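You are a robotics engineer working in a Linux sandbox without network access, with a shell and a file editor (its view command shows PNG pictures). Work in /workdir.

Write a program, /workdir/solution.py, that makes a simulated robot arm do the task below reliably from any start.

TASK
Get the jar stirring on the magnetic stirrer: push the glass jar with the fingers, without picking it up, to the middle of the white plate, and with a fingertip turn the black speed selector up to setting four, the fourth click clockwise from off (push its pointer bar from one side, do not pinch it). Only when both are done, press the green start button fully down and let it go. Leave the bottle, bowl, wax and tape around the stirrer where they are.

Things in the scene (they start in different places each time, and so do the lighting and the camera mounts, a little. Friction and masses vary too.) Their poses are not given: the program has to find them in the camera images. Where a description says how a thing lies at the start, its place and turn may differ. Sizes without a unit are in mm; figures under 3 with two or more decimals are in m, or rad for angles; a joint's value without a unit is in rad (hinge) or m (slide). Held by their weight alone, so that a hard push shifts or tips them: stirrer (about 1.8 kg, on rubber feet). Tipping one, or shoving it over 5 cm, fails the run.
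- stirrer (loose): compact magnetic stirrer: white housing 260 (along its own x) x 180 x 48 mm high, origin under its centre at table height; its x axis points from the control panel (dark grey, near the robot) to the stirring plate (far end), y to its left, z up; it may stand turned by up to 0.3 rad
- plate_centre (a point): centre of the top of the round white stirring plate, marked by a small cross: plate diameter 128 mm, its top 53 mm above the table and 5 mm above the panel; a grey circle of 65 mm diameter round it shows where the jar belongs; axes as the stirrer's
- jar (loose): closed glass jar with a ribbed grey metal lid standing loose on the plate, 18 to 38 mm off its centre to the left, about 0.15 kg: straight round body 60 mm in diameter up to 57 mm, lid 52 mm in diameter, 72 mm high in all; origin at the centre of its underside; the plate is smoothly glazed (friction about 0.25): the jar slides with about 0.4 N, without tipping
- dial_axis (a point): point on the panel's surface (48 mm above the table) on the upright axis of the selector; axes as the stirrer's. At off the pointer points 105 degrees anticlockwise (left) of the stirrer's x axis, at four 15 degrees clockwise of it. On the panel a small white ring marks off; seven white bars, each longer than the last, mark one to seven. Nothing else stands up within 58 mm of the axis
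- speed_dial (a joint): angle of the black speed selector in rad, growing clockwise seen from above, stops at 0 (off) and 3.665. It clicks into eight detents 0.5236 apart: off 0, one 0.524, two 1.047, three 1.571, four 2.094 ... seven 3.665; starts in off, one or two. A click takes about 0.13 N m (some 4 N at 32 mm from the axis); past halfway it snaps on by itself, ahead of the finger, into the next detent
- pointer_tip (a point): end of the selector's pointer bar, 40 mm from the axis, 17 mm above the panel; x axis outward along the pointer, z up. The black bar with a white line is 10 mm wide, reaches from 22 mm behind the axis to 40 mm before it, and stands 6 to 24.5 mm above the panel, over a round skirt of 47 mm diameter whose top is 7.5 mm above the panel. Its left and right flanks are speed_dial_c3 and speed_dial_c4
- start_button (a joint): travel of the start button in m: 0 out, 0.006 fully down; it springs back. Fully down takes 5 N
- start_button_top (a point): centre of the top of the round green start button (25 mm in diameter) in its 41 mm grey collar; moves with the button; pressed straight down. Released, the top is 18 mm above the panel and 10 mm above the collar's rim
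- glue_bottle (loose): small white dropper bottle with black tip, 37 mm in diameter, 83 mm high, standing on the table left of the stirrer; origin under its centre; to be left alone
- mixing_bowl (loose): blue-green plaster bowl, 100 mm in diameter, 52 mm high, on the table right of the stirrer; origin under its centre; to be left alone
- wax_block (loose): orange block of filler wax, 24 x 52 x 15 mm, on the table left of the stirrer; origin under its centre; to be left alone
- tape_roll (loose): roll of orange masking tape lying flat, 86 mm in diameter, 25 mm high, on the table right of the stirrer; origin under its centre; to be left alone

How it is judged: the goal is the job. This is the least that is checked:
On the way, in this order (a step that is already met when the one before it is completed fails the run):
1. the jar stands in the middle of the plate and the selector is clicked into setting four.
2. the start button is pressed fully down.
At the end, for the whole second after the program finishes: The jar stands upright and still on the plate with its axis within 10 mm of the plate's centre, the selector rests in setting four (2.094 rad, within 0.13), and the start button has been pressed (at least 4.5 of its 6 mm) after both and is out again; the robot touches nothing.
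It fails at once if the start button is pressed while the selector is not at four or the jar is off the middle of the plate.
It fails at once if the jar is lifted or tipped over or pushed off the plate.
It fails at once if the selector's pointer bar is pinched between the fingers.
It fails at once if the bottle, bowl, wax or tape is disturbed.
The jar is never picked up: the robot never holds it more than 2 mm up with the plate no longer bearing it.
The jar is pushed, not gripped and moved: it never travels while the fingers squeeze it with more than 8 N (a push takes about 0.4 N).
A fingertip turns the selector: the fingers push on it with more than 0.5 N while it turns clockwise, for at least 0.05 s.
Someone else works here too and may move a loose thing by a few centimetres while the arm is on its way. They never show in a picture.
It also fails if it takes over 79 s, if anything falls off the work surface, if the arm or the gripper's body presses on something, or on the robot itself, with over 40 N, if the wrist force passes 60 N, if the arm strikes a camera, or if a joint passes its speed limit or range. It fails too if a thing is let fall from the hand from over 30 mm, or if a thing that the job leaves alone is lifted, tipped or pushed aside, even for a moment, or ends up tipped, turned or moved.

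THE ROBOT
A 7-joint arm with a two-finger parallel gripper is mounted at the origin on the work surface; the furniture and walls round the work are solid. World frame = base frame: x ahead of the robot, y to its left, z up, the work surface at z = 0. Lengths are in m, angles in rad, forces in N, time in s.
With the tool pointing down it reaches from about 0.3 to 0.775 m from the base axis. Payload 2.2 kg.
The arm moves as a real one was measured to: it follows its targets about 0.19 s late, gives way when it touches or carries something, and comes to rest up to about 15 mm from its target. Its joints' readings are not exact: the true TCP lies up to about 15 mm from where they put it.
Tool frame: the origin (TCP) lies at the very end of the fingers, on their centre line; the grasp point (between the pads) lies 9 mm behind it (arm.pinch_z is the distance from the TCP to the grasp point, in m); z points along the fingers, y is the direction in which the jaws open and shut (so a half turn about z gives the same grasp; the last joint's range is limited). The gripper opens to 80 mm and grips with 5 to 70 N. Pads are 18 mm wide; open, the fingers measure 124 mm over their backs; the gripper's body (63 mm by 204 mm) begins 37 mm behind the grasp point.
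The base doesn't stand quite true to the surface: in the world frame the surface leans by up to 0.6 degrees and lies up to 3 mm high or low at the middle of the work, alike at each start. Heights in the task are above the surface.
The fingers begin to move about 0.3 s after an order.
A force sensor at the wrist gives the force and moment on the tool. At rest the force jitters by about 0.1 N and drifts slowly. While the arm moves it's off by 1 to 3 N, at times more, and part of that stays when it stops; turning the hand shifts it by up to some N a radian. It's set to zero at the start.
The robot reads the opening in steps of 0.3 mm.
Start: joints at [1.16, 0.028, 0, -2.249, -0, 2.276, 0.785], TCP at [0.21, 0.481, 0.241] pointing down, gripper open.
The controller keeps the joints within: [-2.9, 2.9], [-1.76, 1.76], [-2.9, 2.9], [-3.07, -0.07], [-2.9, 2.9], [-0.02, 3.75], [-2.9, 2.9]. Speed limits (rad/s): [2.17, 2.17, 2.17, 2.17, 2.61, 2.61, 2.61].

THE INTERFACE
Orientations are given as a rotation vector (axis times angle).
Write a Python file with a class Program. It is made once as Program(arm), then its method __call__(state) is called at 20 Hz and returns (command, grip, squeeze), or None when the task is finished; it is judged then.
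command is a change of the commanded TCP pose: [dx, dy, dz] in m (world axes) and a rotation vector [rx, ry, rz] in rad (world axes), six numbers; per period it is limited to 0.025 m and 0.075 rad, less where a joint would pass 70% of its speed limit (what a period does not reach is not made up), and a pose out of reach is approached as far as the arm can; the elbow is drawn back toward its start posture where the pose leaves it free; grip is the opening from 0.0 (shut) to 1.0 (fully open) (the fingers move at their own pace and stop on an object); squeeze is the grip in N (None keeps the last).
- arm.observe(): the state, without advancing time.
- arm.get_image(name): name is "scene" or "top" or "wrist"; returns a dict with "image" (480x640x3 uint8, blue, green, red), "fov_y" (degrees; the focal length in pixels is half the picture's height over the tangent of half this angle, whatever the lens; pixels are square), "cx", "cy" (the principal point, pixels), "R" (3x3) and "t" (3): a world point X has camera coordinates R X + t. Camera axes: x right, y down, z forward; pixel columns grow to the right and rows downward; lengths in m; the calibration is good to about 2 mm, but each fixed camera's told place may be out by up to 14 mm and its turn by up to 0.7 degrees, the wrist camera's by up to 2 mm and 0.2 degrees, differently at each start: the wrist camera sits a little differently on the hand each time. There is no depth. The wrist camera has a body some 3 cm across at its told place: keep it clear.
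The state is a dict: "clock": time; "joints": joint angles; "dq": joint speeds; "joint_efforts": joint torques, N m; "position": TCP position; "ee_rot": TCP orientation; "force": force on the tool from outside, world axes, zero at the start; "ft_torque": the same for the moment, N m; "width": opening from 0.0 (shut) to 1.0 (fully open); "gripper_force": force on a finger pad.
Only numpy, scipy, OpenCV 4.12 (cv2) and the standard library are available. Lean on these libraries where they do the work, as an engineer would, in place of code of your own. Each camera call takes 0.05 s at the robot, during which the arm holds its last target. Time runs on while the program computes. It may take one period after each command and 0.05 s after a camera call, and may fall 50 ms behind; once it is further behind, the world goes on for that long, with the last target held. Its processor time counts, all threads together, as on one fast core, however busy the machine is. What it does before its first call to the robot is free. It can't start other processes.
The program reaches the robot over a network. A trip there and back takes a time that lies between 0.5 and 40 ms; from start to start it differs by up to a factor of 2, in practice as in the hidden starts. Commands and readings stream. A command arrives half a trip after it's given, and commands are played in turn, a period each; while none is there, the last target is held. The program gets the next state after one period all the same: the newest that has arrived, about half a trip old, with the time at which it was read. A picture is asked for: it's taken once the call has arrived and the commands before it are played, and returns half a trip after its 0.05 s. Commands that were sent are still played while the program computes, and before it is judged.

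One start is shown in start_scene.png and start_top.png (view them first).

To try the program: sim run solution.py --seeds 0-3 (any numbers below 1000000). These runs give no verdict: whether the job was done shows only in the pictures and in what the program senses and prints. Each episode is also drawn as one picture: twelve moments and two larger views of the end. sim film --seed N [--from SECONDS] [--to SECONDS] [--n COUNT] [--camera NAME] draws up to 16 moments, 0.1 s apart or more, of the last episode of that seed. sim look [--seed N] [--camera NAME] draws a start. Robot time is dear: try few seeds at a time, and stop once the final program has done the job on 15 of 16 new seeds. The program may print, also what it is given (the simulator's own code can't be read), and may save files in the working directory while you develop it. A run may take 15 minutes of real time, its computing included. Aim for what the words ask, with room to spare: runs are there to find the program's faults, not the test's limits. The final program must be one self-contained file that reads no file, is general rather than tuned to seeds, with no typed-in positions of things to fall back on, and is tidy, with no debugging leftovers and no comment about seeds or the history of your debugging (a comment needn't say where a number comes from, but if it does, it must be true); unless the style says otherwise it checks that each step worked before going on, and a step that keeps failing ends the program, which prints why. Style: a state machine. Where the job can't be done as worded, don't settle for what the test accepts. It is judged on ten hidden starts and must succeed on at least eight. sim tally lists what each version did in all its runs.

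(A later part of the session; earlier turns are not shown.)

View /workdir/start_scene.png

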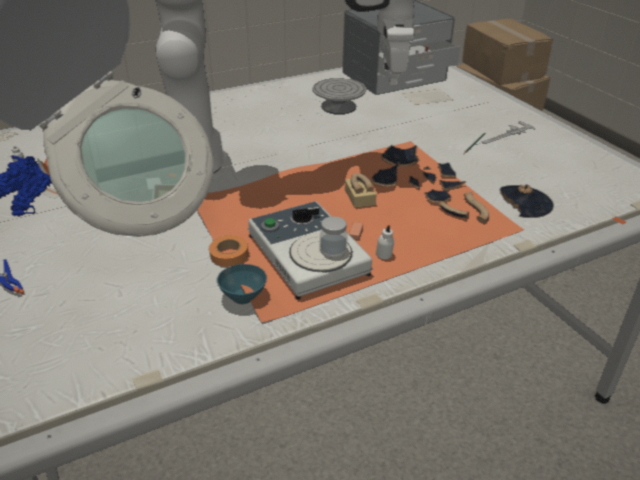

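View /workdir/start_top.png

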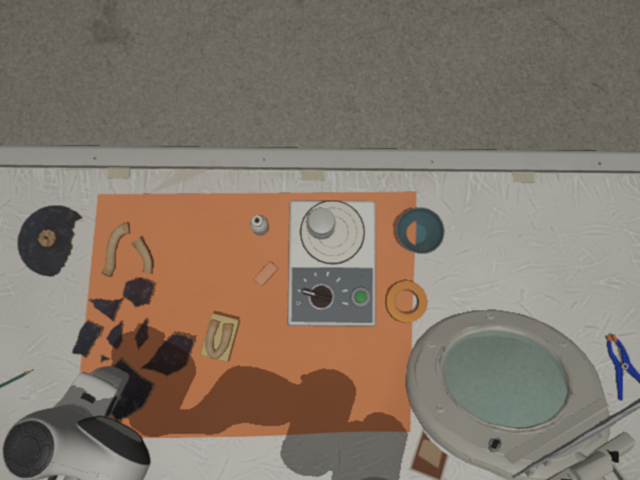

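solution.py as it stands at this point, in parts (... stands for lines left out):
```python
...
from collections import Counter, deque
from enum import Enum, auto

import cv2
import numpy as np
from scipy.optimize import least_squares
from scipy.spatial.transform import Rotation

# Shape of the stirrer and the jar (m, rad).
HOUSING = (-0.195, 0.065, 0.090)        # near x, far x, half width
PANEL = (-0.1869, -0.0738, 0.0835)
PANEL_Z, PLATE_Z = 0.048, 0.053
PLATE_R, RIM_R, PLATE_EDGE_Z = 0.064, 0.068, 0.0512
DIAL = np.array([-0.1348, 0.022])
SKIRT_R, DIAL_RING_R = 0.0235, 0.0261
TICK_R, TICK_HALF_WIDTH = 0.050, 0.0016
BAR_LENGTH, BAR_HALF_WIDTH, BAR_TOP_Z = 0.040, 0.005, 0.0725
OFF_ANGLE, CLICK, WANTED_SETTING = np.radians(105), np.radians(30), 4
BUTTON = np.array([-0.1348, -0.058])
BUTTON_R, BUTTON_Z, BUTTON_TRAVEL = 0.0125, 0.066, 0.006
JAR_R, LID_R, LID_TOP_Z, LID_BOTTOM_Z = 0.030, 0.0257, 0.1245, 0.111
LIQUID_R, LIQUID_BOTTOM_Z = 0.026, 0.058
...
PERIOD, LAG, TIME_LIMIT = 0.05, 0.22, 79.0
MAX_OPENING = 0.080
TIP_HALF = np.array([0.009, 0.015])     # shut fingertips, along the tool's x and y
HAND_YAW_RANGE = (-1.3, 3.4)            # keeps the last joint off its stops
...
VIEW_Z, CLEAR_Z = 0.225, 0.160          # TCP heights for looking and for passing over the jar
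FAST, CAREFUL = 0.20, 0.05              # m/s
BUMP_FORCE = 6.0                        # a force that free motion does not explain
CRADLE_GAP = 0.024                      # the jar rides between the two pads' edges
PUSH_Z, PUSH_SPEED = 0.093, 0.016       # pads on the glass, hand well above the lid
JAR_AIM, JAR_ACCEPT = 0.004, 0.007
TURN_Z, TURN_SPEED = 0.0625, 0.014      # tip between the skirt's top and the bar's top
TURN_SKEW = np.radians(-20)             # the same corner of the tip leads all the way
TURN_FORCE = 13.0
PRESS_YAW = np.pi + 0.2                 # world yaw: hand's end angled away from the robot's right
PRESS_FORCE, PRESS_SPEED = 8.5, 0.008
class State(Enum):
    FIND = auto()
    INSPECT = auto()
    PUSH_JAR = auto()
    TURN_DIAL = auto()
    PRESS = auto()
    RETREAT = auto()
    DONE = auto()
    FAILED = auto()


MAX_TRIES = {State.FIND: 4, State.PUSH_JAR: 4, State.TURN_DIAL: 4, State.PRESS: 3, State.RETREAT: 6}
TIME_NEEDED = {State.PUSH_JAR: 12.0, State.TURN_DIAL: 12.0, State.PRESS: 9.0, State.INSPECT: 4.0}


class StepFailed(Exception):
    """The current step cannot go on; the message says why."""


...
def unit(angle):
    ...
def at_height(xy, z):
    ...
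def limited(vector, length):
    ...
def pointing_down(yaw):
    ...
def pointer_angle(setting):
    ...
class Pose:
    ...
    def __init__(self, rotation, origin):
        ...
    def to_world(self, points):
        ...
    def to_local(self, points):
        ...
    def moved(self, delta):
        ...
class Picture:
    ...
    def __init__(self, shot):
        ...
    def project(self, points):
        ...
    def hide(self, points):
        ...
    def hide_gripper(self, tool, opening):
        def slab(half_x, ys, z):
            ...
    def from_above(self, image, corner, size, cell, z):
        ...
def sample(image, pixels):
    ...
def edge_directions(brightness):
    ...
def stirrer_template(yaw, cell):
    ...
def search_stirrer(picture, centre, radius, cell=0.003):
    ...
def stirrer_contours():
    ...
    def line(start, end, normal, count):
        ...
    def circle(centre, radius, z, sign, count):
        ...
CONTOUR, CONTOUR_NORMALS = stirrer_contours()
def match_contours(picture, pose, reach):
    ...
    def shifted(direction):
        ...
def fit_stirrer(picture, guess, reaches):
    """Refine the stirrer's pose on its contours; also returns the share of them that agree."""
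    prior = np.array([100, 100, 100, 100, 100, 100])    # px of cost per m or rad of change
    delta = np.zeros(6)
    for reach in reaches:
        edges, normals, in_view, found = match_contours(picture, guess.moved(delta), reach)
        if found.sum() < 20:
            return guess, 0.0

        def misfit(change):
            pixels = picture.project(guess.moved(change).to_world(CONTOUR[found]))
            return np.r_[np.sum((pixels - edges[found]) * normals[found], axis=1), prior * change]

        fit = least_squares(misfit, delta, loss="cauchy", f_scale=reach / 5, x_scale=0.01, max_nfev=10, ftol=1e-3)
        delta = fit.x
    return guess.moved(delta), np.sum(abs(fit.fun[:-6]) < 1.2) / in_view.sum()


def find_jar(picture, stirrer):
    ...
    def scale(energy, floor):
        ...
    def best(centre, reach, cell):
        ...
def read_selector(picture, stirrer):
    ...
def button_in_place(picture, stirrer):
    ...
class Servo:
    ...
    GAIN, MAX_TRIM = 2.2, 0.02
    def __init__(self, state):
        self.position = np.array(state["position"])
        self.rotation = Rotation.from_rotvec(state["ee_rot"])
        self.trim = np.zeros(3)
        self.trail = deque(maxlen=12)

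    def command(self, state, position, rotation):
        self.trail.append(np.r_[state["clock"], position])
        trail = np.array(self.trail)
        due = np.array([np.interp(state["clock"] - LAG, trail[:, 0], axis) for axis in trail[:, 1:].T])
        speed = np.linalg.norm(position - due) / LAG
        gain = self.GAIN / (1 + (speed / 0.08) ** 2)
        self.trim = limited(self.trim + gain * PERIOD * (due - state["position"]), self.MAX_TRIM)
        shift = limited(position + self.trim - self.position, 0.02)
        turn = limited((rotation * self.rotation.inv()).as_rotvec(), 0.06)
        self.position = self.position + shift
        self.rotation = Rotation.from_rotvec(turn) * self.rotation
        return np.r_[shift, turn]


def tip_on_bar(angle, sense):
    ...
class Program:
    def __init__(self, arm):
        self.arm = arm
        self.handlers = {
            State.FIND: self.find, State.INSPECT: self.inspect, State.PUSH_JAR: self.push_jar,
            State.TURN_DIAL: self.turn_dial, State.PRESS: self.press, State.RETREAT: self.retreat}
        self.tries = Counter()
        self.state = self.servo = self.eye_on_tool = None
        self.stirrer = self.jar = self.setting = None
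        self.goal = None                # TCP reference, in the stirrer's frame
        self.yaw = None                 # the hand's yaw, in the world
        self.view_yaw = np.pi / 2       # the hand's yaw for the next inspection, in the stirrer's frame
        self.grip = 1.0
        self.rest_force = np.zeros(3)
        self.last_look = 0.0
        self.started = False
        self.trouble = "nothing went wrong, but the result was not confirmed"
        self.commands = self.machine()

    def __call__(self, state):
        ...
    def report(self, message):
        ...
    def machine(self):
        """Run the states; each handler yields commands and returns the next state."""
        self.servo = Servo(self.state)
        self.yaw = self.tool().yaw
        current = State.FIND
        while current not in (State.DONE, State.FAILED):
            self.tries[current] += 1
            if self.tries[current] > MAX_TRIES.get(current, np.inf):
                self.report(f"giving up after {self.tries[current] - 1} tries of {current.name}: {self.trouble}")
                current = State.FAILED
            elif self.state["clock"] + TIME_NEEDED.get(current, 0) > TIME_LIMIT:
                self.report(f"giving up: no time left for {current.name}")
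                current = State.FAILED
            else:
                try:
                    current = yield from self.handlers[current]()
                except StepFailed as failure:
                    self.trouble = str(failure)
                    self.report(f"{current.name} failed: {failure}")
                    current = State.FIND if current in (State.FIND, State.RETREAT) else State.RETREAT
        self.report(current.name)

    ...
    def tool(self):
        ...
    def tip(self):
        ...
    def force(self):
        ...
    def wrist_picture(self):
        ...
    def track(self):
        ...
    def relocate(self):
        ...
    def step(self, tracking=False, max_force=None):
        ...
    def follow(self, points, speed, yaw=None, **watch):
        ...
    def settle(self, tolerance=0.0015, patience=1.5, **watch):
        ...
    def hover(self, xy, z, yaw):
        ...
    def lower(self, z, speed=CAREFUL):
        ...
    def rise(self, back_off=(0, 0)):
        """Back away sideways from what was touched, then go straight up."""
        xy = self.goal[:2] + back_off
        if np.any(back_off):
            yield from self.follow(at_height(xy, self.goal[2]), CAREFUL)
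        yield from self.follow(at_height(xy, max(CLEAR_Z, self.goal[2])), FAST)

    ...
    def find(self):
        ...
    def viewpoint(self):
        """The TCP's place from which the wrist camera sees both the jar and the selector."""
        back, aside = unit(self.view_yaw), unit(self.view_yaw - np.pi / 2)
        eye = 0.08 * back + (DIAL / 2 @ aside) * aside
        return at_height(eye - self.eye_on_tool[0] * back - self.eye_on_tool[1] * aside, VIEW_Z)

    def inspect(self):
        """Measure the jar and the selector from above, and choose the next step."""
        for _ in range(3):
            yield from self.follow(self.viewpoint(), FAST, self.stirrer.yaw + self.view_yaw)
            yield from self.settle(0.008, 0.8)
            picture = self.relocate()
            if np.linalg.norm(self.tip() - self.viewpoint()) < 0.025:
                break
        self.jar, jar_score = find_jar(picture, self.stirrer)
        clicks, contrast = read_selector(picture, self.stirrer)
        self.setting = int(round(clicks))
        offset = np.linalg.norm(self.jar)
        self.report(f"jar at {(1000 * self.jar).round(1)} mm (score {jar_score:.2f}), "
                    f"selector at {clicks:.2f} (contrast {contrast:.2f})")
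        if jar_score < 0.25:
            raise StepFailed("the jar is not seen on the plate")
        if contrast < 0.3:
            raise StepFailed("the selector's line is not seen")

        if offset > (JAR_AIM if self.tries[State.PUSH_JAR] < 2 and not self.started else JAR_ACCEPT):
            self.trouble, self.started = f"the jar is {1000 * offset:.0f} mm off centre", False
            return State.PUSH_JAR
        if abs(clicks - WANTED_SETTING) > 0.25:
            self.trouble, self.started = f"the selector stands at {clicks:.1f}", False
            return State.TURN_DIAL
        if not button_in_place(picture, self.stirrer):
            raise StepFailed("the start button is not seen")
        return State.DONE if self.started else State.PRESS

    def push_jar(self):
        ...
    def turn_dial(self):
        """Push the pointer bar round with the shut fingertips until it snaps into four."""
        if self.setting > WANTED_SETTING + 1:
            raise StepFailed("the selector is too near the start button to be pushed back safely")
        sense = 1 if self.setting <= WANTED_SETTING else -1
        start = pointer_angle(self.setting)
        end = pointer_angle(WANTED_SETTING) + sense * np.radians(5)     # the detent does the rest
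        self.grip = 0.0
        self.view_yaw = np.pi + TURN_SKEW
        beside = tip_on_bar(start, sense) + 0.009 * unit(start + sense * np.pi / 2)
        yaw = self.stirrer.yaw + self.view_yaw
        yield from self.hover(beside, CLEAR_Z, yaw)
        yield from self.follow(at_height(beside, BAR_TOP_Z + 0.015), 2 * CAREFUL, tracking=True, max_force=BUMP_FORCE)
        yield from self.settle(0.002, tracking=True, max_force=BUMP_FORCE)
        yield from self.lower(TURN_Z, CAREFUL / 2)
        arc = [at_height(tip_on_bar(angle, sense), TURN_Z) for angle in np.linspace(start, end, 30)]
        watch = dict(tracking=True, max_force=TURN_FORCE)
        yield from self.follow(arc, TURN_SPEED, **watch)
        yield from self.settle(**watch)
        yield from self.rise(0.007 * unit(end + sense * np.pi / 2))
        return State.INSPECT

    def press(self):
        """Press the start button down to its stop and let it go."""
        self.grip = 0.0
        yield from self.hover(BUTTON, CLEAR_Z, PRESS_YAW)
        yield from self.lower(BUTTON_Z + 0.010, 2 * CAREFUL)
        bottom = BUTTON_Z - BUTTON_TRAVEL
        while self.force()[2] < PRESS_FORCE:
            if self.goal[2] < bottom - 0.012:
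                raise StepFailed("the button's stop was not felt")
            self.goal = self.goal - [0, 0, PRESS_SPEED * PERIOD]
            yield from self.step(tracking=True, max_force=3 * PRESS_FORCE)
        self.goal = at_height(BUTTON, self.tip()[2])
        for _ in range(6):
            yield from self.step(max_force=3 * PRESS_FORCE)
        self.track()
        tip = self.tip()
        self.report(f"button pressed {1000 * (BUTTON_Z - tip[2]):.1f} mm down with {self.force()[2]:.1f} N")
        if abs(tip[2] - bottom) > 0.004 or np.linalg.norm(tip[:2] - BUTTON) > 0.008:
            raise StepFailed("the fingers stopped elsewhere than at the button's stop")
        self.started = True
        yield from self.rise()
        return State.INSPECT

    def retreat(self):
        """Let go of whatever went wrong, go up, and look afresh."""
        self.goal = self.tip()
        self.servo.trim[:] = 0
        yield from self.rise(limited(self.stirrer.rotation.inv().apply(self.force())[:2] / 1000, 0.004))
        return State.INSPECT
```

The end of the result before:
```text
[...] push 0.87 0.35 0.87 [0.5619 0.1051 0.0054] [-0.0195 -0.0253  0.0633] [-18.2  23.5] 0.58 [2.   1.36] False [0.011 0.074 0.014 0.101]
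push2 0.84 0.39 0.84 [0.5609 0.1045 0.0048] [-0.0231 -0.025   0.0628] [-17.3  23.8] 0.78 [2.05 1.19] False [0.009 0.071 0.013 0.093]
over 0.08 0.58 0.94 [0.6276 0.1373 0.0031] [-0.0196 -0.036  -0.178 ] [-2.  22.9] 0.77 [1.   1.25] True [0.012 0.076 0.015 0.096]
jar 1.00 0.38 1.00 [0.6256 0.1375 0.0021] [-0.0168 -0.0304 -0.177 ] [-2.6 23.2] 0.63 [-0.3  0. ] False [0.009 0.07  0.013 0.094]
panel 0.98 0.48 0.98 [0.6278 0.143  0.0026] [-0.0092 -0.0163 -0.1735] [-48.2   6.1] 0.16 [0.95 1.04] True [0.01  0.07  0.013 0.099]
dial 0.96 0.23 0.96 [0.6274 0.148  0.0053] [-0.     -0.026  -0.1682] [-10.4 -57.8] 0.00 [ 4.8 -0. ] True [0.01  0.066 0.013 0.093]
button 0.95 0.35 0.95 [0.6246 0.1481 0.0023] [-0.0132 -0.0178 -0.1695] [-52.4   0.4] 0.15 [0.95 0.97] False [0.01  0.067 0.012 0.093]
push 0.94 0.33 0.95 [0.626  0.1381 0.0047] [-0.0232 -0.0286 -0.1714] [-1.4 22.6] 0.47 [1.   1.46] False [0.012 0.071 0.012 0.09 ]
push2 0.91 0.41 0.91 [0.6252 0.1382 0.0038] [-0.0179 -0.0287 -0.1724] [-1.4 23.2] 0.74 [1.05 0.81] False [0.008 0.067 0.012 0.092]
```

```bash
cd /workdir; sim run dev/run.py --seeds 3
```

```text
seed 3: ran (41.08 s, 0.76 s of it while the program computed)
  peaks (forces smoothed over 0.04 s; joint_speed as a share of its limit): {'wrist_N': 10.39, 'joint_speed': 0.44}
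  printed:
    log 191304465
      0.3 s  stirrer found near [0.554 0.102], turned 0.05 (match 0.51)
      3.5 s  jar at [-17.6  24.7] mm (score 0.75), selector at 2.00 (contrast 1.35)
      5.4 s  hover jar [-17.6  23.5] 0.58
     14.3 s  jar at [1.9 1.6] mm (score 0.72), selector at 2.00 (contrast 1.30)
     29.2 s  jar at [1.9 1.3] mm (score 0.71), selector at 4.00 (contrast 1.36)
     37.3 s  button pressed 7.3 mm down with 8.7 N
     39.6 s  jar at [1.9 1.3] mm (score 0.72), selector at 4.00 (contrast 1.36)
     39.6 s  DONE
seed 3 drawn, picture: /workdir/pics/film_7_3.png
1 run
```

View /workdir/pics/film_7_3.png

```bash
cd /workdir; cat > dev/show.py <<'E'
import sys,pickle,numpy as np,glob
np.set_printoptions(suppress=True,linewidth=250)
log,pics,msg=pickle.load(open('data/r_%s.pkl'%sys.argv[1],'rb'))
a,b,k=float(sys.argv[2]),float(sys.argv[3]),int(sys.argv[4])
for r in log[(log[:,0]>a)&(log[:,0]<b)][::k]:
    print('%.2f'%r[0],'g',(r[1:4]*1e3).round(1),'e',((r[4:7]-r[1:4])*1e3).round(1),'F',r[7:10].round(1),'trim',(r[10:13]*1e3).round(1),'o',(r[14:17]*1e3).round(1),'%.3f'%r[17])
E
python3 dev/show.py 191304465 5 12.5 4; echo; python3 dev/show.py 191304465 16 27.5 3; echo;  python3 dev/show.py 191304465 32 38 3
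```

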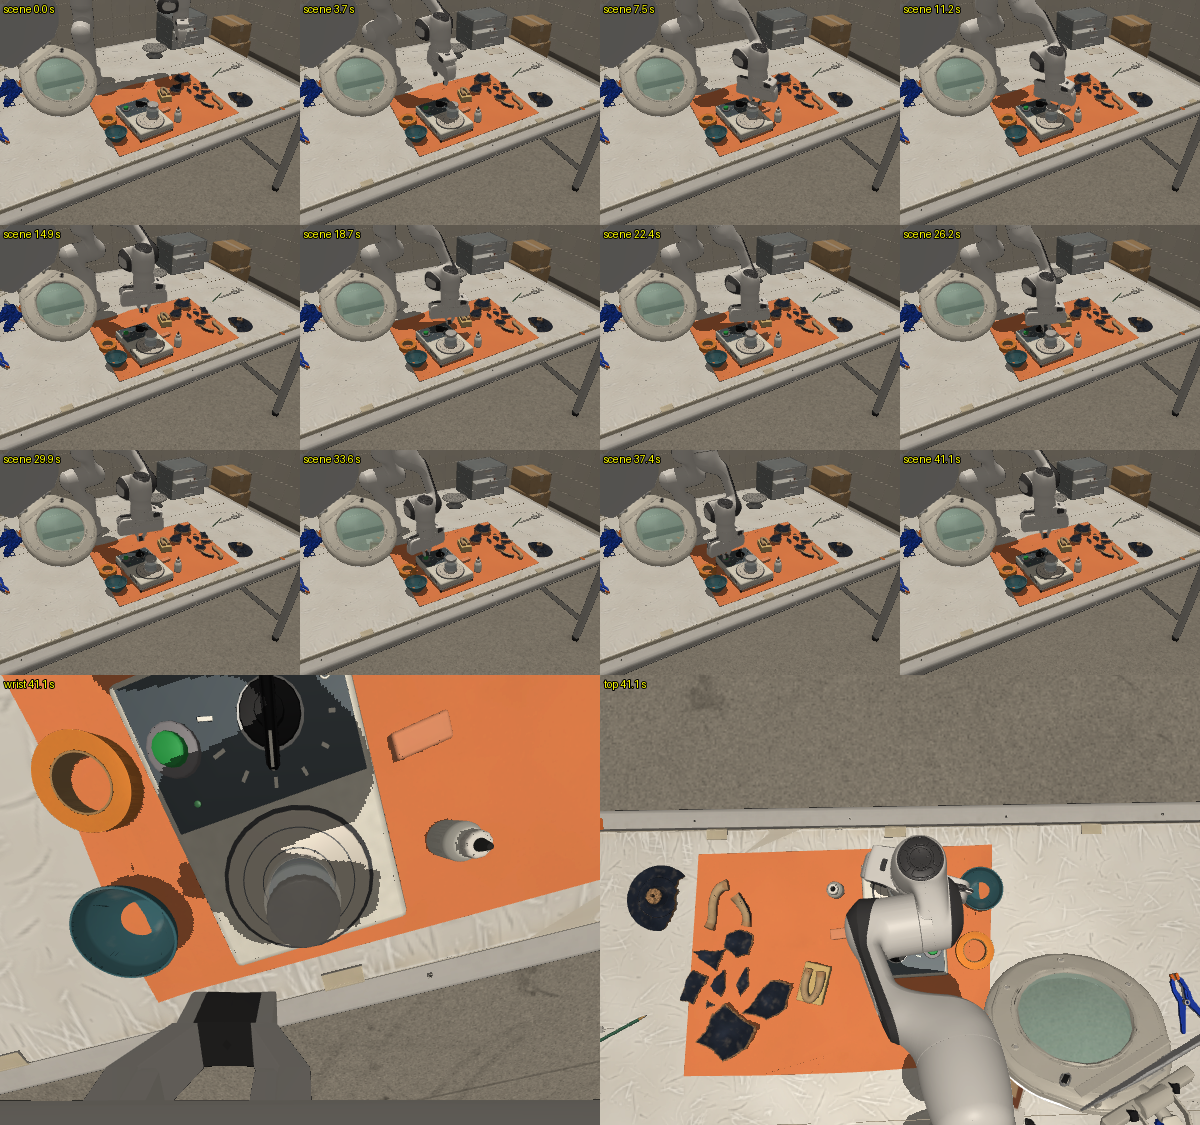

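```text
5.04 g [-44.6  62.6 160. ] e [ 5.3  1.4 -5.1] F [-0.3 -0.  -0.2] trim [ 6.7  3.7 -2.8] o [561.2 104.4   4.2] 0.058
5.24 g [-44.6  62.6 160. ] e [ 5.7  1.3 -4.9] F [-0.2 -0.  -0.3] trim [ 4.1  3.  -0.7] o [561.2 104.4   4.2] 0.058
5.62 g [-44.6  62.6 157.9] e [ 4.3 -0.2 -3.5] F [ 0.3 -0.2 -0.1] trim [1.8 2.4 1.5] o [562.6 106.8   5.4] 0.063
5.82 g [-44.6  62.6 150.1] e [4.  1.9 5.1] F [ 0.1 -0.1  0. ] trim [0.1 2.1 2.8] o [562.7 106.7   5.5] 0.064
6.11 g [-44.6  62.6 140.1] e [ 3.5  2.  14.7] F [ 0.4 -0.1  0.5] trim [-1.2  1.2  1.7] o [562.7 106.7   5.5] 0.064
6.39 g [-44.6  62.6 130.2] e [-0.4 -0.  15.6] F [ 0.1  0.  -0.1] trim [-1.5  0.8 -1. ] o [562.6 106.9   5.5] 0.064
6.59 g [-44.6  62.6 120.3] e [-1.4 -0.4 16.4] F [ 0.3 -0.   0.8] trim [-0.9  0.9 -3.3] o [562.6 106.9   5.5] 0.064
6.88 g [-44.6  62.6 110.4] e [-1.1 -1.7 10.1] F [-0.1 -0.2 -0.1] trim [-0.4  1.  -4.8] o [562.3 107.7   5.8] 0.065
7.08 g [-44.6  62.6 100.4] e [-1.6 -1.3 11. ] F [ 0.1 -0.6  0.4] trim [ 0.1  1.3 -5.2] o [562.3 107.7   5.8] 0.065
7.37 g [-44.6  62.6  94.1] e [-2.2 -1.1  4.2] F [ 0.2 -0.1  0. ] trim [ 0.8  1.6 -5.6] o [561.7 108.6   5.6] 0.064
7.57 g [-44.6  62.6  93. ] e [-2.8 -1.1 -0.7] F [ 0.3 -0.3 -0.3] trim [ 1.8  2.1 -5. ] o [561.7 108.6   5.6] 0.064
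7.85 g [-44.6  62.6  93. ] e [-2.4 -0.9 -2. ] F [ 0.2 -0.4  0.2] trim [ 3.   2.4 -4. ] o [561.7 108.7   5.7] 0.065
8.05 g [-44.6  62.6  93. ] e [-1.3 -0.3 -1.2] F [ 0.2 -0.4  0.2] trim [ 3.8  2.7 -3.3] o [561.7 108.7   5.7] 0.065
8.33 g [-44.4  62.3  93. ] e [-0.3  0.7 -0.3] F [ 0.1 -0.3 -0.2] trim [ 4.   2.6 -3.1] o [561.8 108.6   5.8] 0.066
8.53 g [-43.2  60.6  93. ] e [-1.2  2.3 -0.1] F [-0.  -0.3 -0.2] trim [ 4.   2.4 -3. ] o [561.8 108.6   5.8] 0.066
8.82 g [-41.4  58.1  93. ] e [-1.7  3.   0. ] F [ 0.  -0.1 -0.3] trim [ 4.1  2.  -3. ] o [561.8 108.5   5.9] 0.066
9.02 g [-39.5  55.5  93. ] e [-2.3  3.8  0. ] F [ 0.  -0.1 -0.3] trim [ 4.2  1.6 -3. ] o [561.8 108.5   5.9] 0.066
9.31 g [-37.7  52.9  93. ] e [-1.4  2.6  0. ] F [-0.5 -0.2  0.1] trim [ 4.3  1.3 -3. ] o [561.7 108.4   5.9] 0.066
9.51 g [-35.9  50.3  93. ] e [-2.   3.5 -0.1] F [-0.3  0.1  0.2] trim [ 4.2  1.2 -2.9] o [561.7 108.4   5.9] 0.066
9.79 g [-34.   47.8  93. ] e [-1.5  3.   0.1] F [-0.4  0.2  0.2] trim [ 4.3  0.8 -2.9] o [561.6 108.2   5.7] 0.067
9.99 g [-32.2  45.2  93. ] e [-2.1  3.5 -0. ] F [-0.5  0.1 -0.2] trim [ 4.3  0.5 -2.9] o [561.6 108.2   5.7] 0.067
10.28 g [-30.4  42.6  93. ] e [-1.2  2.6 -0.1] F [-0.1 -0.2 -0. ] trim [ 4.3  0.3 -2.8] o [561.5 108.3   5.5] 0.067
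10.47 g [-28.5  40.   93. ] e [-1.8  3.2 -0.2] F [-0.8 -0.1 -0.2] trim [ 4.1  0.2 -2.7] o [561.5 108.3   5.5] 0.067
10.77 g [-26.7  37.4  93. ] e [-1.2  2.5 -0.2] F [-0.2  0.  -0.2] trim [ 4.1  0.1 -2.6] o [561.3 108.2   5.3] 0.066
10.97 g [-24.8  34.9  93. ] e [-1.8  3.3 -0.2] F [-0.3  0.2 -0.1] trim [ 3.9 -0.  -2.6] o [561.3 108.2   5.3] 0.066
11.25 g [-23.   32.3  93. ] e [-1.5  2.9 -0.4] F [-0.5  0.3 -0.1] trim [ 3.9 -0.2 -2.4] o [560.8 108.8   4.7] 0.065
11.45 g [-21.6  30.3  93. ] e [-1.4  2.7 -0.3] F [-0.6  0.4 -0.3] trim [ 3.7 -0.4 -2.3] o [560.8 108.8   4.7] 0.065
11.73 g [-21.2  29.7  93. ] e [ 0.5  0.2 -0.3] F [-0.3  0.1 -0.3] trim [ 3.5 -0.4 -2.1] o [560.7 108.8   4.6] 0.065
11.93 g [-21.8  30.6  93. ] e [ 1.4 -1.1 -0.3] F [-0.1 -0.  -0.3] trim [ 3.2 -0.3 -2. ] o [560.7 108.8   4.6] 0.065
12.13 g [-25.2  35.3  93. ] e [ 4.7 -5.4 -0.3] F [-0.1 -0.2 -0.2] trim [ 2.8 -0.2 -1.8] o [560.7 108.8   4.6] 0.065
12.33 g [-27.9  39.2  93. ] e [ 6.9 -6.3 -0.3] F [ 0.1 -0.4 -0.1] trim [ 1.7  0.3 -1.7] o [560.7 108.8   4.6] 0.065

16.04 g [-126.3   70.8  153.1] e [-7.4 -5.3  4.1] F [-0.3 -0.1  0. ] trim [-5.8  0.2  3.7] o [563.8 110.7   5.3] 0.062
16.19 g [-126.3   70.8  140.7] e [-7.3 -3.4 17.1] F [-0.3  0.2 -0. ] trim [-4.3  1.1  3.8] o [563.8 110.7   5.3] 0.062
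16.43 g [-126.3   70.8  126.2] e [-5.8 -0.5 27.3] F [-0.8  0.3  0. ] trim [-3.   1.4  1.5] o [563.8 110.8   5.2] 0.062
16.57 g [-126.3   70.8  111.7] e [-4.8 -0.2 33.3] F [-0.2  0.6  0.5] trim [-2.2  1.5 -0.3] o [563.8 110.8   5.2] 0.062
16.82 g [-126.3   70.8   97.9] e [-2.9 -1.4 22.3] F [-0.1  0.5 -0.5] trim [-1.4  1.6 -2.6] o [563.3 112.    5.3] 0.063
16.97 g [-126.3   70.8   89.6] e [-4.  -1.7 17.3] F [-0.3  0.7  0.2] trim [-0.6  1.9 -4. ] o [563.3 112.    5.3] 0.063
17.12 g [-126.3   70.8   87.5] e [-4.3 -2.5  3.6] F [-0.   1.  -0.3] trim [ 0.7  2.3 -4.9] o [562.7 113.4   5.5] 0.065
17.35 g [-126.3   70.8   87.5] e [-4.4 -2.3 -2.3] F [-0.2  0.3 -0.3] trim [ 2.2  2.8 -4.6] o [562.7 113.4   5.5] 0.065
17.50 g [-126.3   70.8   87.5] e [-3.1 -1.  -3.2] F [-0.4  0.6 -0.3] trim [ 3.4  3.4 -3.5] o [562.7 113.4   5.5] 0.065
17.73 g [-126.3   70.8   87.5] e [ 0.1  0.4 -1.4] F [-0.1  0.7 -0. ] trim [ 3.6  3.3 -2.9] o [562.7 113.5   5.7] 0.065
17.88 g [-126.3   70.8   86.4] e [0.7 0.6 0. ] F [-0.   0.6 -0.2] trim [ 3.4  3.1 -2.5] o [562.7 113.5   5.7] 0.065
18.12 g [-126.3   70.8   83.7] e [0.8 0.4 2.4] F [-0.3  0.5 -0. ] trim [ 3.2  2.9 -2.4] o [562.7 113.5   6. ] 0.065
18.27 g [-126.3   70.8   80. ] e [0.5 0.2 5.6] F [-0.   0.5  0.2] trim [ 3.   2.9 -2.6] o [562.7 113.5   6. ] 0.065
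18.43 g [-126.3   70.8   76.2] e [-0.3 -0.4  6. ] F [0.2 0.3 0.2] trim [ 3.   2.9 -3.1] o [562.8 113.5   6. ] 0.065
18.66 g [-126.3   70.8   72.5] e [-0.9 -0.5  6.2] F [-0.2  0.8 -0.2] trim [ 3.3  3.  -3.7] o [562.8 113.5   6. ] 0.065
18.81 g [-126.3   70.8   68.8] e [-1.  -0.4  6.7] F [-0.2  0.7 -0.2] trim [ 3.6  3.2 -4.1] o [562.8 113.5   6. ] 0.065
19.04 g [-126.3   70.8   65.2] e [-0.6 -0.5  4.6] F [-0.3  0.5 -0.1] trim [ 3.8  3.3 -4.4] o [562.7 113.7   5.9] 0.066
19.19 g [-126.3   70.8   63. ] e [-0.4 -0.3  3.8] F [-0.4  0.5 -0.1] trim [ 4.   3.4 -4.5] o [562.7 113.7   5.9] 0.066
19.34 g [-126.3   70.8   62.5] e [ 0.  -0.2 -0. ] F [-0.5  0.3  0.2] trim [ 4.   3.4 -4.4] o [562.5 113.8   5.8] 0.067
19.57 g [-126.3   70.8   62.5] e [ 0.2 -0.1 -1.5] F [-0.2  0.4 -0.2] trim [ 4.   3.4 -4. ] o [562.5 113.8   5.8] 0.067
19.73 g [-126.3   70.8   62.5] e [ 0.5  0.1 -1.7] F [-0.2  0.5  0.1] trim [ 3.9  3.4 -3.5] o [562.5 113.8   5.8] 0.067
19.97 g [-126.3   70.8   62.5] e [ 0.8  0.3 -1.5] F [-0.4  0.5  0.1] trim [ 3.6  3.3 -2.9] o [562.4 113.9   5.4] 0.067
20.12 g [-126.3   70.8   62.5] e [ 0.8  0.3 -1.4] F [-0.2  0.5  0.1] trim [ 3.4  3.2 -2.4] o [562.4 113.9   5.4] 0.067
20.27 g [-126.3   70.8   62.5] e [ 0.8  0.2 -1.5] F [-0.5  0.7 -0.1] trim [ 3.1  3.1 -2. ] o [562.3 114.    5.1] 0.067
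20.50 g [-126.3   70.8   62.5] e [ 0.8  0.2 -1.5] F [-0.3  0.6 -0.1] trim [ 2.8  3.  -1.5] o [562.3 114.    5.1] 0.067
20.65 g [-126.3   70.8   62.5] e [ 0.8  0.2 -1.5] F [-0.3  0.5  0.1] trim [ 2.6  2.9 -1. ] o [562.3 114.    5.1] 0.067
20.88 g [-126.2   70.7   62.5] e [ 0.7  0.3 -1.6] F [0. 0. 0.] trim [ 2.3  2.9 -0.5] o [562.3 114.1   5. ] 0.067
21.03 g [-125.6   70.1   62.5] e [ 0.1  0.9 -1.6] F [ 0.1 -0.1  0.3] trim [ 2.1  2.8 -0. ] o [562.3 114.1   5. ] 0.067
21.18 g [-124.3   68.8   62.5] e [-1.1  2.  -1.6] F [-0.1 -0.1 -0. ] trim [1.8 2.7 0.5] o [562.3 114.1   5. ] 0.067
21.43 g [-122.8   67.3   62.5] e [-1.8  2.3 -1.5] F [ 0.2 -0.4  0.3] trim [1.9 2.4 1. ] o [562.3 114.1   5.1] 0.066
21.57 g [-121.4   65.9   62.5] e [-2.4  3.1 -1.2] F [-0.2 -0.   0.1] trim [2.  2.2 1.4] o [562.3 114.1   5.1] 0.066
21.81 g [-119.9   64.4   62.5] e [-1.6  2.9 -0.5] F [ 0.1 -0.2  0.4] trim [2.1 1.7 1.6] o [562.3 114.    5.5] 0.067
21.96 g [-118.    63.4   62.5] e [-2.4  3.  -0.1] F [-0.3 -0.2 -0.1] trim [2.2 1.2 1.7] o [562.3 114.    5.5] 0.067
22.11 g [-116.2   62.4   62.5] e [-3.1  3.2  0.4] F [-0.9  0.7 -0.5] trim [2.4 0.7 1.7] o [562.3 113.5   5.9] 0.067
22.34 g [-114.5   61.2   62.5] e [-4.7  4.2  0.4] F [-1.   1.1 -0.8] trim [ 3.3 -0.2  1.6] o [562.3 113.5   5.9] 0.067
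22.49 g [-112.8   59.9   62.5] e [-5.9  5.2  0.6] F [-1.8  1.5 -1.6] trim [ 4.3 -1.1  1.5] o [562.3 113.5   5.9] 0.067
22.73 g [-111.3   58.5   62.5] e [-6.6  6.   0.3] F [-3.2  2.5 -1.2] trim [ 6.  -2.4  1.4] o [562.5 113.5   6.1] 0.067
22.88 g [-109.8   57.    62.5] e [-7.5  7.1  0.3] F [-3.4  2.3 -1.3] trim [ 7.9 -3.8  1.4] o [562.5 113.5   6.1] 0.067
23.03 g [-108.4   55.4   62.5] e [-3.6  3.4  0.1] F [-1.4  0.8 -1.2] trim [ 9.3 -5.   1.3] o [562.3 113.6   6.2] 0.066
23.27 g [-107.2   53.7   62.5] e [ 2.3 -1.2  1.9] F [ 0.1 -0.1 -0.1] trim [ 8.8 -4.5  0.9] o [562.3 113.6   6.2] 0.066
23.42 g [-106.2   51.9   62.5] e [ 4.3 -1.2  2.7] F [-0.8  0.4 -0. ] trim [ 6.9 -3.3 -0. ] o [562.3 113.6   6.2] 0.066
23.65 g [-105.5   49.9   62.5] e [3.9 1.1 2.8] F [-0.5  0.9  0.6] trim [ 5.4 -2.8 -0.9] o [561.9 113.3   5.7] 0.066
23.80 g [-104.9   47.9   62.5] e [3.3 3.1 2.7] F [-0.4  1.   1. ] trim [ 4.1 -2.8 -1.8] o [561.9 113.3   5.7] 0.066
23.95 g [-104.4   45.8   62.5] e [2.9 4.8 2.6] F [-0.8  1.8  1.6] trim [ 2.9 -3.3 -2.6] o [561.9 113.3   5.7] 0.066
24.19 g [-104.1   43.8   62.5] e [2.7 6.  2.6] F [-0.8  3.   2. ] trim [ 2.  -4.6 -3.5] o [561.8 113.2   5.6] 0.066
24.34 g [-103.9   41.7   62.5] e [2.6 7.7 2.5] F [-0.9  3.4  2. ] trim [ 1.2 -6.1 -4.3] o [561.8 113.2   5.6] 0.066
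24.57 g [-103.8   39.7   62.5] e [3.5 6.  2.3] F [-0.4  2.7  2.5] trim [ 0.3 -7.6 -5. ] o [561.7 113.1   5.5] 0.066
24.73 g [-103.8   38.5   62.5] e [4.2 2.5 1.6] F [0.6 1.  1.2] trim [-1.  -8.4 -5.7] o [561.7 113.1   5.5] 0.066
24.88 g [-103.8   38.2   62.5] e [ 1.8 -5.6 -2. ] F [0.3 1.5 2.1] trim [-2.1 -7.4 -5.6] o [561.1 113.6   4.3] 0.065
25.11 g [-103.8   38.2   62.5] e [ 1.8 -5.6 -2. ] F [0.8 1.8 1.2] trim [-2.7 -5.6 -4.9] o [561.1 113.6   4.3] 0.065
25.26 g [-103.8   38.2   62.5] e [ 1.7 -5.6 -2. ] F [1.  1.2 1.1] trim [-3.4 -3.8 -4.2] o [561.1 113.6   4.3] 0.065
25.50 g [-103.8   38.2   62.5] e [ 1.6 -5.1 -1.9] F [0.7 0.5 0.4] trim [-4.1 -2.1 -3.6] o [561.  113.5   4. ] 0.065
25.65 g [-103.8   38.2   62.5] e [ 1.4 -4.9 -2. ] F [0.7 0.4 0.3] trim [-4.7 -0.5 -3. ] o [561.  113.5   4. ] 0.065
25.80 g [-103.8   38.2   62.5] e [-0.6 -3.8 -2.9] F [ 0.  -0.2  0.3] trim [-5.   0.9 -2.2] o [561.1 113.7   4. ] 0.065
26.03 g [-103.8   38.2   62.5] e [-1.4 -2.7 -3.2] F [-0.2 -0.3 -0.1] trim [-4.7  1.9 -1.2] o [561.1 113.7   4. ] 0.065
26.18 g [-103.8   38.2   62.5] e [-1.6 -2.  -3.2] F [ 0.2 -0.  -0. ] trim [-4.3  2.7 -0.2] o [561.1 113.7   4. ] 0.065
26.42 g [-103.7   38.5   62.5] e [-1.9 -1.5 -3.2] F [ 0.2 -0.  -0.4] trim [-3.8  3.2  0.9] o [561.2 113.8   4.1] 0.065
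26.57 g [-103.3   41.1   62.5] e [-2.4 -3.9 -3.2] F [ 0.1 -0.1 -0.1] trim [-3.2  3.5  1.9] o [561.2 113.8   4.1] 0.065
26.72 g [-102.7   44.1   62.5] e [-3.1 -6.  -3.1] F [ 0.1 -0.3 -0.2] trim [-2.6  4.   2.9] o [561.2 113.8   4.1] 0.065
26.87 g [-102.6   45.1   63.9] e [-2.8 -4.5 -3.9] F [ 0.  -0.4 -0.1] trim [-1.9  4.7  3.8] o [561.2 113.8   4.1] 0.065
27.02 g [-102.6   45.1   76.4] e [ -1.4  -1.2 -15.2] F [-0.2 -0.1 -0.1] trim [-1.4  5.1  4.3] o [561.2 113.8   4.1] 0.065
27.17 g [-102.6   45.1  101.5] e [  0.7   1.  -37.4] F [-0.1 -0.4 -0.7] trim [-1.4  5.1  4.6] o [561.2 113.8   4.1] 0.065
27.32 g [-102.6   45.1  130.7] e [  2.6   1.5 -55.4] F [-0.5 -0.  -1.1] trim [-1.5  5.   5.1] o [561.2 113.8   4.1] 0.065
27.47 g [-102.6   45.1  151.6] e [  5.3   1.9 -51.9] F [ 0.6 -0.1 -1.2] trim [-1.8  4.9  6.1] o [561.2 113.8   4.1] 0.065

32.01 g [-134.8  -58.    86.6] e [-4.  -2.4 22.1] F [ 0.2  0.2 -0.6] trim [-1.6  0.6 -3.3] o [559.3 113.4   3. ] 0.064
32.16 g [-134.8  -58.    78.1] e [-5.6 -2.2 17. ] F [ 0.1 -0.3 -0.4] trim [-0.5  1.  -4.5] o [559.3 113.4   3. ] 0.064
32.31 g [-134.8  -58.    76. ] e [-5.9 -2.1  2.6] F [-0.3 -0.4 -0.5] trim [ 1.2  1.5 -5.2] o [559.1 114.9   4.2] 0.064
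32.55 g [-134.8  -58.    76. ] e [-5.1 -1.9 -2.9] F [-0.1 -0.5 -0.9] trim [ 3.1  1.9 -4.7] o [559.1 114.9   4.2] 0.064
32.70 g [-134.8  -58.    76. ] e [-3.1 -1.1 -3.7] F [ 0.2 -0.3 -0.1] trim [ 4.3  2.5 -3.5] o [559.1 114.9   4.2] 0.064
32.93 g [-134.8  -58.    76. ] e [ 0.4 -0.1 -2.1] F [ 0.4 -0.1 -0.3] trim [ 4.4  2.6 -2.7] o [559.1 115.    4.3] 0.064
33.08 g [-134.8  -58.    76. ] e [ 1.   0.  -1.7] F [ 0.3 -0.  -0.1] trim [ 4.   2.6 -2.1] o [559.1 115.    4.3] 0.064
33.32 g [-134.8  -58.    76. ] e [ 1.1  0.2 -1.7] F [ 0.3 -0.1 -0.1] trim [ 3.7  2.5 -1.6] o [559.1 115.    4.2] 0.065
33.47 g [-134.8  -58.    76. ] e [ 1.1  0.1 -1.7] F [ 0.1 -0.1 -0.1] trim [ 3.3  2.5 -1. ] o [559.1 115.    4.2] 0.065
33.62 g [-134.8  -58.    76. ] e [ 1.1  0.1 -1.7] F [ 0.2  0.4 -0.2] trim [ 2.9  2.4 -0.5] o [559.1 115.    4.2] 0.065
33.86 g [-134.8  -58.    75.2] e [ 1.1  0.1 -0.9] F [-0.1  0.1  0.2] trim [2.6 2.3 0.1] o [559.1 115.    4.2] 0.065
34.01 g [-134.8  -58.    74. ] e [1.1 0.1 0.3] F [-0.3 -0.1 -0.1] trim [2.2 2.3 0.6] o [559.1 115.    4.2] 0.065
34.24 g [-134.8  -58.    72.8] e [1.1 0.1 1.5] F [-0.3  0.  -0. ] trim [1.9 2.2 0.6] o [559.1 115.    4.1] 0.065
34.39 g [-134.8  -58.    71.6] e [1.1 0.1 2.7] F [-0.4 -0.2  0.3] trim [1.5 2.2 0.4] o [559.1 115.    4.1] 0.065
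34.62 g [-134.8  -58.    70.4] e [1.  0.1 3.8] F [-0.3 -0.   0. ] trim [ 1.2  2.1 -0.3] o [559.1 115.    4.1] 0.065
34.77 g [-134.8  -58.    69.2] e [0.6 0.  4.3] F [-0.  -0.1 -0.1] trim [ 1.   2.1 -1.2] o [559.1 115.    4.1] 0.065
34.92 g [-134.8  -58.    68. ] e [-0.3 -0.   4.2] F [-0.1 -0.1  0. ] trim [ 1.   2.1 -2.1] o [559.1 115.    4.1] 0.065
35.17 g [-134.8  -58.    66.8] e [-1.1 -0.1  2.5] F [-0.4 -0.4 -0.2] trim [ 1.4  2.1 -2.6] o [559.1 115.1   4.3] 0.065
35.32 g [-134.8  -58.    65.6] e [-1.4 -0.1  2.3] F [-0.3 -0.2  0. ] trim [ 1.8  2.2 -2.8] o [559.1 115.1   4.3] 0.065
35.55 g [-134.8  -58.    64.4] e [-1.6 -0.2  1.5] F [-0.6 -0.   0.3] trim [ 2.3  2.2 -2.9] o [559.  115.3   4.2] 0.065
35.70 g [-134.8  -58.    63.2] e [-1.8 -0.2  1.7] F [-0.6 -0.4  1.4] trim [ 2.9  2.3 -3. ] o [559.  115.3   4.2] 0.065
35.85 g [-134.8  -58.    62. ] e [-1.7 -0.2  2.5] F [-0.9 -0.4  1.8] trim [ 3.5  2.4 -3.2] o [559.1 115.3   4.4] 0.065
36.08 g [-134.8  -58.    60.8] e [-1.7 -0.2  3.2] F [-1.  -0.4  1.9] trim [ 4.1  2.5 -3.7] o [559.1 115.3   4.4] 0.065
36.23 g [-134.8  -58.    59.6] e [-1.7 -0.2  3.6] F [-1.6 -0.4  2.4] trim [ 4.6  2.6 -4.3] o [559.1 115.3   4.4] 0.065
36.48 g [-134.8  -58.    58.4] e [-1.7 -0.2  3. ] F [-2.3 -0.3  3.5] trim [ 5.2  2.7 -4.9] o [559.1 115.5   4.7] 0.065
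36.62 g [-134.8  -58.    57.2] e [-1.7 -0.1  3.4] F [-2.9 -0.2  3.9] trim [ 5.8  2.7 -5.5] o [559.1 115.5   4.7] 0.065
36.77 g [-134.8  -58.    56. ] e [-1.7 -0.2  3.2] F [-3.3 -0.5  4.7] trim [ 6.4  2.8 -6.1] o [559.2 115.6   4.9] 0.066
37.01 g [-134.8  -58.    58.7] e [-1.7 -0.2 -0. ] F [-5.5 -0.8  8.7] trim [ 6.9  2.9 -6.8] o [559.2 115.6   4.9] 0.066
37.16 g [-134.8  -58.    58.7] e [-1.7 -0.2  0. ] F [-5.6 -0.8  8.6] trim [ 7.5  3.  -7.6] o [559.2 115.6   4.9] 0.066
37.39 g [-134.8  -58.    62.6] e [-1.6 -0.2 -3.9] F [-5.7 -0.8  8.6] trim [ 8.   3.  -7.5] o [559.3 115.6   5. ] 0.066
37.54 g [-134.8  -58.    78.4] e [ -1.6  -0.2 -19.6] F [-6.4 -1.1  8.4] trim [ 8.4  3.1 -7.4] o [559.3 115.6   5. ] 0.066
37.69 g [-134.8  -58.   104.7] e [ -0.7  -0.1 -45. ] F [-4.7 -0.9  3.6] trim [ 8.5  3.1 -6.9] o [559.3 115.6   5. ] 0.066
37.84 g [-134.8  -58.   132.4] e [  4.7   0.4 -63.5] F [-0.6 -0.5 -0.6] trim [ 8.3  3.1 -5.9] o [559.3 115.6   5. ] 0.066
37.99 g [-134.8  -58.   152.1] e [ 11.4   1.  -61.6] F [ 0.6 -0.1 -0.4] trim [ 7.7  3.  -4.2] o [559.3 115.6   5. ] 0.066
```

```bash
cd /workdir; python3 - <<'E'
s=open('solution.py').read()
def rep(a,b):
    global s
    assert s.count(a)==1,a
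    s=s.replace(a,b)
rep("HOUSING = (-0.195, 0.065, 0.090)        # near x, far x, half width\nPANEL = (-0.1869, -0.0738, 0.0835)\nPANEL_Z, PLATE_Z = 0.048, 0.053\n","PANEL = (-0.1869, -0.0738, 0.0835)      # near x, far x, half width\nPANEL_Z = 0.048\n")
rep("""        self.trim = np.zeros(3)
        self.trail""","""        self.trim = np.zeros(3)
        self.trim_rate = np.inf         # m/s; limited in contact, where the trim builds up force
        self.trail""")
rep("""        self.trim = limited(self.trim + gain * PERIOD * (due - state["position"]), self.MAX_TRIM)
""","""        rate = limited(gain * (due - state["position"]), self.trim_rate)
        self.trim = limited(self.trim + rate * PERIOD, self.MAX_TRIM)
""")
rep("""        end = pointer_angle(WANTED_SETTING) + sense * np.radians(5)     # the detent does the rest
""","""        last_click = pointer_angle(WANTED_SETTING - sense)
        end = pointer_angle(WANTED_SETTING - sense * 0.3)       # past halfway the detent does the rest
""")
rep("""        arc = [at_height(tip_on_bar(angle, sense), TURN_Z) for angle in np.linspace(start, end, 30)]
        watch = dict(tracking=True, max_force=TURN_FORCE)
        yield from self.follow(arc, TURN_SPEED, **watch)
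        yield from self.settle(**watch)
        yield from self.rise(0.007 * unit(end + sense * np.pi / 2))
""","""
        def arc(first, last):
            return [at_height(tip_on_bar(angle, sense), TURN_Z) for angle in np.linspace(first, last, 20)]

        watch = dict(tracking=True, max_force=TURN_FORCE)
        free_trim = self.servo.trim
        yield from self.follow(arc(start, last_click), TURN_SPEED, **watch)
        # The arm springs forward when a click gives, so the last one is loaded slowly.
        self.servo.trim_rate = TURN_SPEED / 3
        yield from self.follow(arc(last_click, end), TURN_SPEED / 2, **watch)
        behind = unit(end + sense * np.pi / 2)
        deadline = self.state["clock"] + 4.0
        while (self.tip() - self.goal)[:2] @ behind > 0.0005 and self.state["clock"] < deadline:
            yield from self.step(**watch)
        self.servo.trim = free_trim
        yield from self.rise(0.007 * behind)
""")
rep("""        sense = 1 if self.setting <= WANTED_SETTING else -1
        start = pointer_angle(self.setting)
""","""        sense = 1 if self.clicks < WANTED_SETTING else -1
        start = pointer_angle(self.clicks)
""")
rep("last_click = pointer_angle(WANTED_SETTING - sense)","last_click = pointer_angle(WANTED_SETTING - sense * min(1, abs(self.clicks - WANTED_SETTING)))")
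rep("if self.setting > WANTED_SETTING + 1:","if self.clicks > WANTED_SETTING + 1.3:")
rep("self.stirrer = self.jar = self.setting = None","self.stirrer = self.jar = self.clicks = None")
rep("""        clicks, contrast = read_selector(picture, self.stirrer)
        self.setting = int(round(clicks))
""","""        self.clicks, contrast = read_selector(picture, self.stirrer)
""")
rep("selector at {clicks:.2f}","selector at {self.clicks:.2f}")
rep("abs(clicks - WANTED_SETTING) > 0.25","abs(self.clicks - WANTED_SETTING) > 0.25")
rep("stands at {clicks:.1f}","stands at {self.clicks:.1f}")
rep("""        xy = self.goal[:2] + back_off
""","""        self.servo.trim_rate = np.inf
        xy = self.goal[:2] + back_off
""")
rep("""            if self.goal[2] < bottom - 0.012:
                raise StepFailed("the button's stop was not felt")
""","""            if self.tip()[2] < bottom - 0.005 or self.goal[2] < bottom - 0.025:
                raise StepFailed("the button's stop was not felt")
            if self.tip()[2] < BUTTON_Z + 0.001:
                self.servo.trim_rate = 0.0      # on the button, trimming would only build up a side force
""")
rep("""        self.goal = at_height(BUTTON, self.tip()[2])
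""","")
rep("""        if abs(tip[2] - bottom) > 0.004 or""","""        if tip[2] > bottom + 0.003 or""")
rep("eye = 0.08 * back","eye = 0.088 * back")
rep("MAX_TRIES = {State.FIND: 4, State.PUSH_JAR: 4, State.TURN_DIAL: 4, State.PRESS: 3, State.RETREAT: 6}","MAX_TRIES = {State.FIND: 4, State.PUSH_JAR: 4, State.TURN_DIAL: 4, State.PRESS: 3}\nMAX_RETREATS = 6")
rep("State.TURN_DIAL: 12.0, State.PRESS: 9.0","State.TURN_DIAL: 15.0, State.PRESS: 10.0")
rep("State.FIND if current in (State.FIND, State.RETREAT) else State.RETREAT","State.FIND if current is State.FIND else State.RETREAT")
rep('''        """Let go of whatever went wrong, go up, and look afresh."""''','''        """Ease off whatever is touched, go up, and look afresh from another side."""''')
rep("""        yield from self.rise(limited(self.stirrer.rotation.inv().apply(self.force())[:2] / 1000, 0.004))
""","""        yield from self.rise(limited((self.force() @ self.stirrer.matrix)[:2] / 1000, 0.004))
        if self.tries[State.RETREAT] >= MAX_RETREATS:
            self.report(f"giving up after {MAX_RETREATS} failed steps, the last because {self.trouble}")
            return State.FAILED
        self.view_yaw = np.radians(100 if self.view_yaw > np.radians(120) else 140)
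""")
rep("""        self.trouble = "nothing went wrong, but the result was not confirmed"
""","""        self.trouble = ""
""")
rep("prior = np.array([100, 100, 100, 100, 100, 100])    # px of cost per m or rad of change","prior = 100     # px of cost per m or rad of change, for what the view leaves undetermined")
open('solution.py','w').write(s)
E
cat solution.py dev/wrap.py > dev/run.py; sim run dev/run.py --seeds 4-7
```

```text
seed 4: ran (45.0 s, 0.77 s of it while the program computed)
  peaks (forces smoothed over 0.04 s; joint_speed as a share of its limit): {'wrist_N': 9.97, 'joint_speed': 0.41}
  printed:
    log 192399153
      0.3 s  stirrer found near [0.606 0.154], turned -0.20 (match 0.55)
      3.3 s  jar at [-1.4 23.5] mm (score 0.76), selector at 1.00 (contrast 1.23)
      5.4 s  hover jar [-2.  22.9] 0.50
     15.1 s  jar at [-1.4  1.3] mm (score 0.83), selector at 1.05 (contrast 1.38)
     31.7 s  jar at [-1.7  1.3] mm (score 0.81), selector at 3.95 (contrast 1.36)
     41.2 s  button pressed 5.5 mm down with 9.4 N
     43.5 s  jar at [-1.4  1.3] mm (score 0.77), selector at 3.95 (contrast 1.37)
     43.5 s  DONE
seed 5: stopped at 45.90 s: the program stopped with an error, or used up its computing time (45.9 s, 0.63 s of it while the program computed)
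  peaks (forces smoothed over 0.04 s; joint_speed as a share of its limit): {'wrist_N': 10.3, 'joint_speed': 0.43}
  printed:
    Traceback (most recent call last):
      File "/workdir/dev/run.py", line 687, in __call__
        if r is None: _pk.dump((np.array(s._log),s._pics,s._msg),open('/workdir/data/r_%d.pkl'%s._id,'wb'))
                      ~~~~~~~~^^^^^^^^^^^^^^^^^^^^^^^^^^^^^^^^^^^^^^^^^^^^^^^^^^^^^^^^^^^^^^^^^^^^^^^^^^^^^
    OSError: [Errno 27] File too large
    log 192404187
      0.3 s  stirrer found near [0.574 0.142], turned 0.20 (match 0.50)
      3.4 s  jar at [-21.5  25. ] mm (score 0.83), selector at -0.00 (contrast 1.06)
      5.0 s  hover jar [-21.2  24.7] 0.58
     15.6 s  jar at [0.4 0.1] mm (score 0.83), selector at 0.05 (contrast 1.61)
     34.4 s  jar at [0.4 0.4] mm (score 0.83), selector at 3.95 (contrast 1.46)
     43.6 s  button pressed 6.1 mm down with 9.4 N
     45.9 s  jar at [0.4 0.1] mm (score 0.84), selector at 4.00 (contrast 1.45)
     45.9 s  DONE
seed 6: ran (37.13 s, 1.16 s of it while the program computed)
  peaks (forces smoothed over 0.04 s; joint_speed as a share of its limit): {'wrist_N': 1.04, 'joint_speed': 0.42}
  printed:
    log 192406074
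      0.3 s  stirrer found near [0.57  0.126], turned -0.10 (match 0.46)
      3.4 s  jar at [14.8 28.9] mm (score 0.73), selector at 2.00 (contrast 1.55)
      5.5 s  hover jar [14.5 28.3] 0.47
      8.6 s  PUSH_JAR failed: the stirrer is not where it was (0% of its outline fits)
     11.5 s  jar at [14.5 28.3] mm (score 0.73), selector at 2.00 (contrast 1.59)
     14.1 s  hover jar [14.5 28.3] 0.54
     17.1 s  PUSH_JAR failed: the stirrer is not where it was (0% of its outline fits)
     19.6 s  jar at [14.5 28.6] mm (score 0.75), selector at 2.00 (contrast 1.59)
     21.7 s  hover jar [14.8 28.3] 0.54
     24.7 s  PUSH_JAR failed: the stirrer is not where it was (0% of its outline fits)
     27.6 s  jar at [14.5 28.3] mm (score 0.75), selector at 2.00 (contrast 1.58)
     30.3 s  hover jar [14.5 28.3] 0.53
     33.2 s  PUSH_JAR failed: the stirrer is not where it was (0% of its outline fits)
     35.6 s  jar at [14.5 28.9] mm (score 0.73), selector at 2.00 (contrast 1.60)
     35.6 s  giving up after 4 tries of PUSH_JAR: the jar is 32 mm off centre
     35.6 s  FAILED
seed 7: ran (45.0 s, 0.71 s of it while the program computed)
  peaks (forces smoothed over 0.04 s; joint_speed as a share of its limit): {'wrist_N': 9.84, 'joint_speed': 0.4}
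  printed:
    log 192406065
      0.3 s  stirrer found near [0.602 0.206], turned -0.15 (match 0.56)
      3.0 s  jar at [-8.  28.9] mm (score 0.81), selector at -0.00 (contrast 1.09)
      5.0 s  hover jar [-8.3 28.3] 0.54
     14.0 s  jar at [1.9 2.2] mm (score 0.80), selector at 0.05 (contrast 1.52)
     33.1 s  jar at [1.9 2.5] mm (score 0.81), selector at 3.95 (contrast 1.56)
     41.3 s  button pressed 6.7 mm down with 9.1 N
     43.5 s  jar at [1.9 2.2] mm (score 0.80), selector at 3.95 (contrast 1.53)
     43.5 s  DONE
seed 4 drawn, picture: /workdir/pics/film_11_4.png
seed 5 drawn, picture: /workdir/pics/film_11_5.png
seed 6 drawn, picture: /workdir/pics/film_11_6.png
seed 7 drawn, picture: /workdir/pics/film_11_7.png
4 run
```

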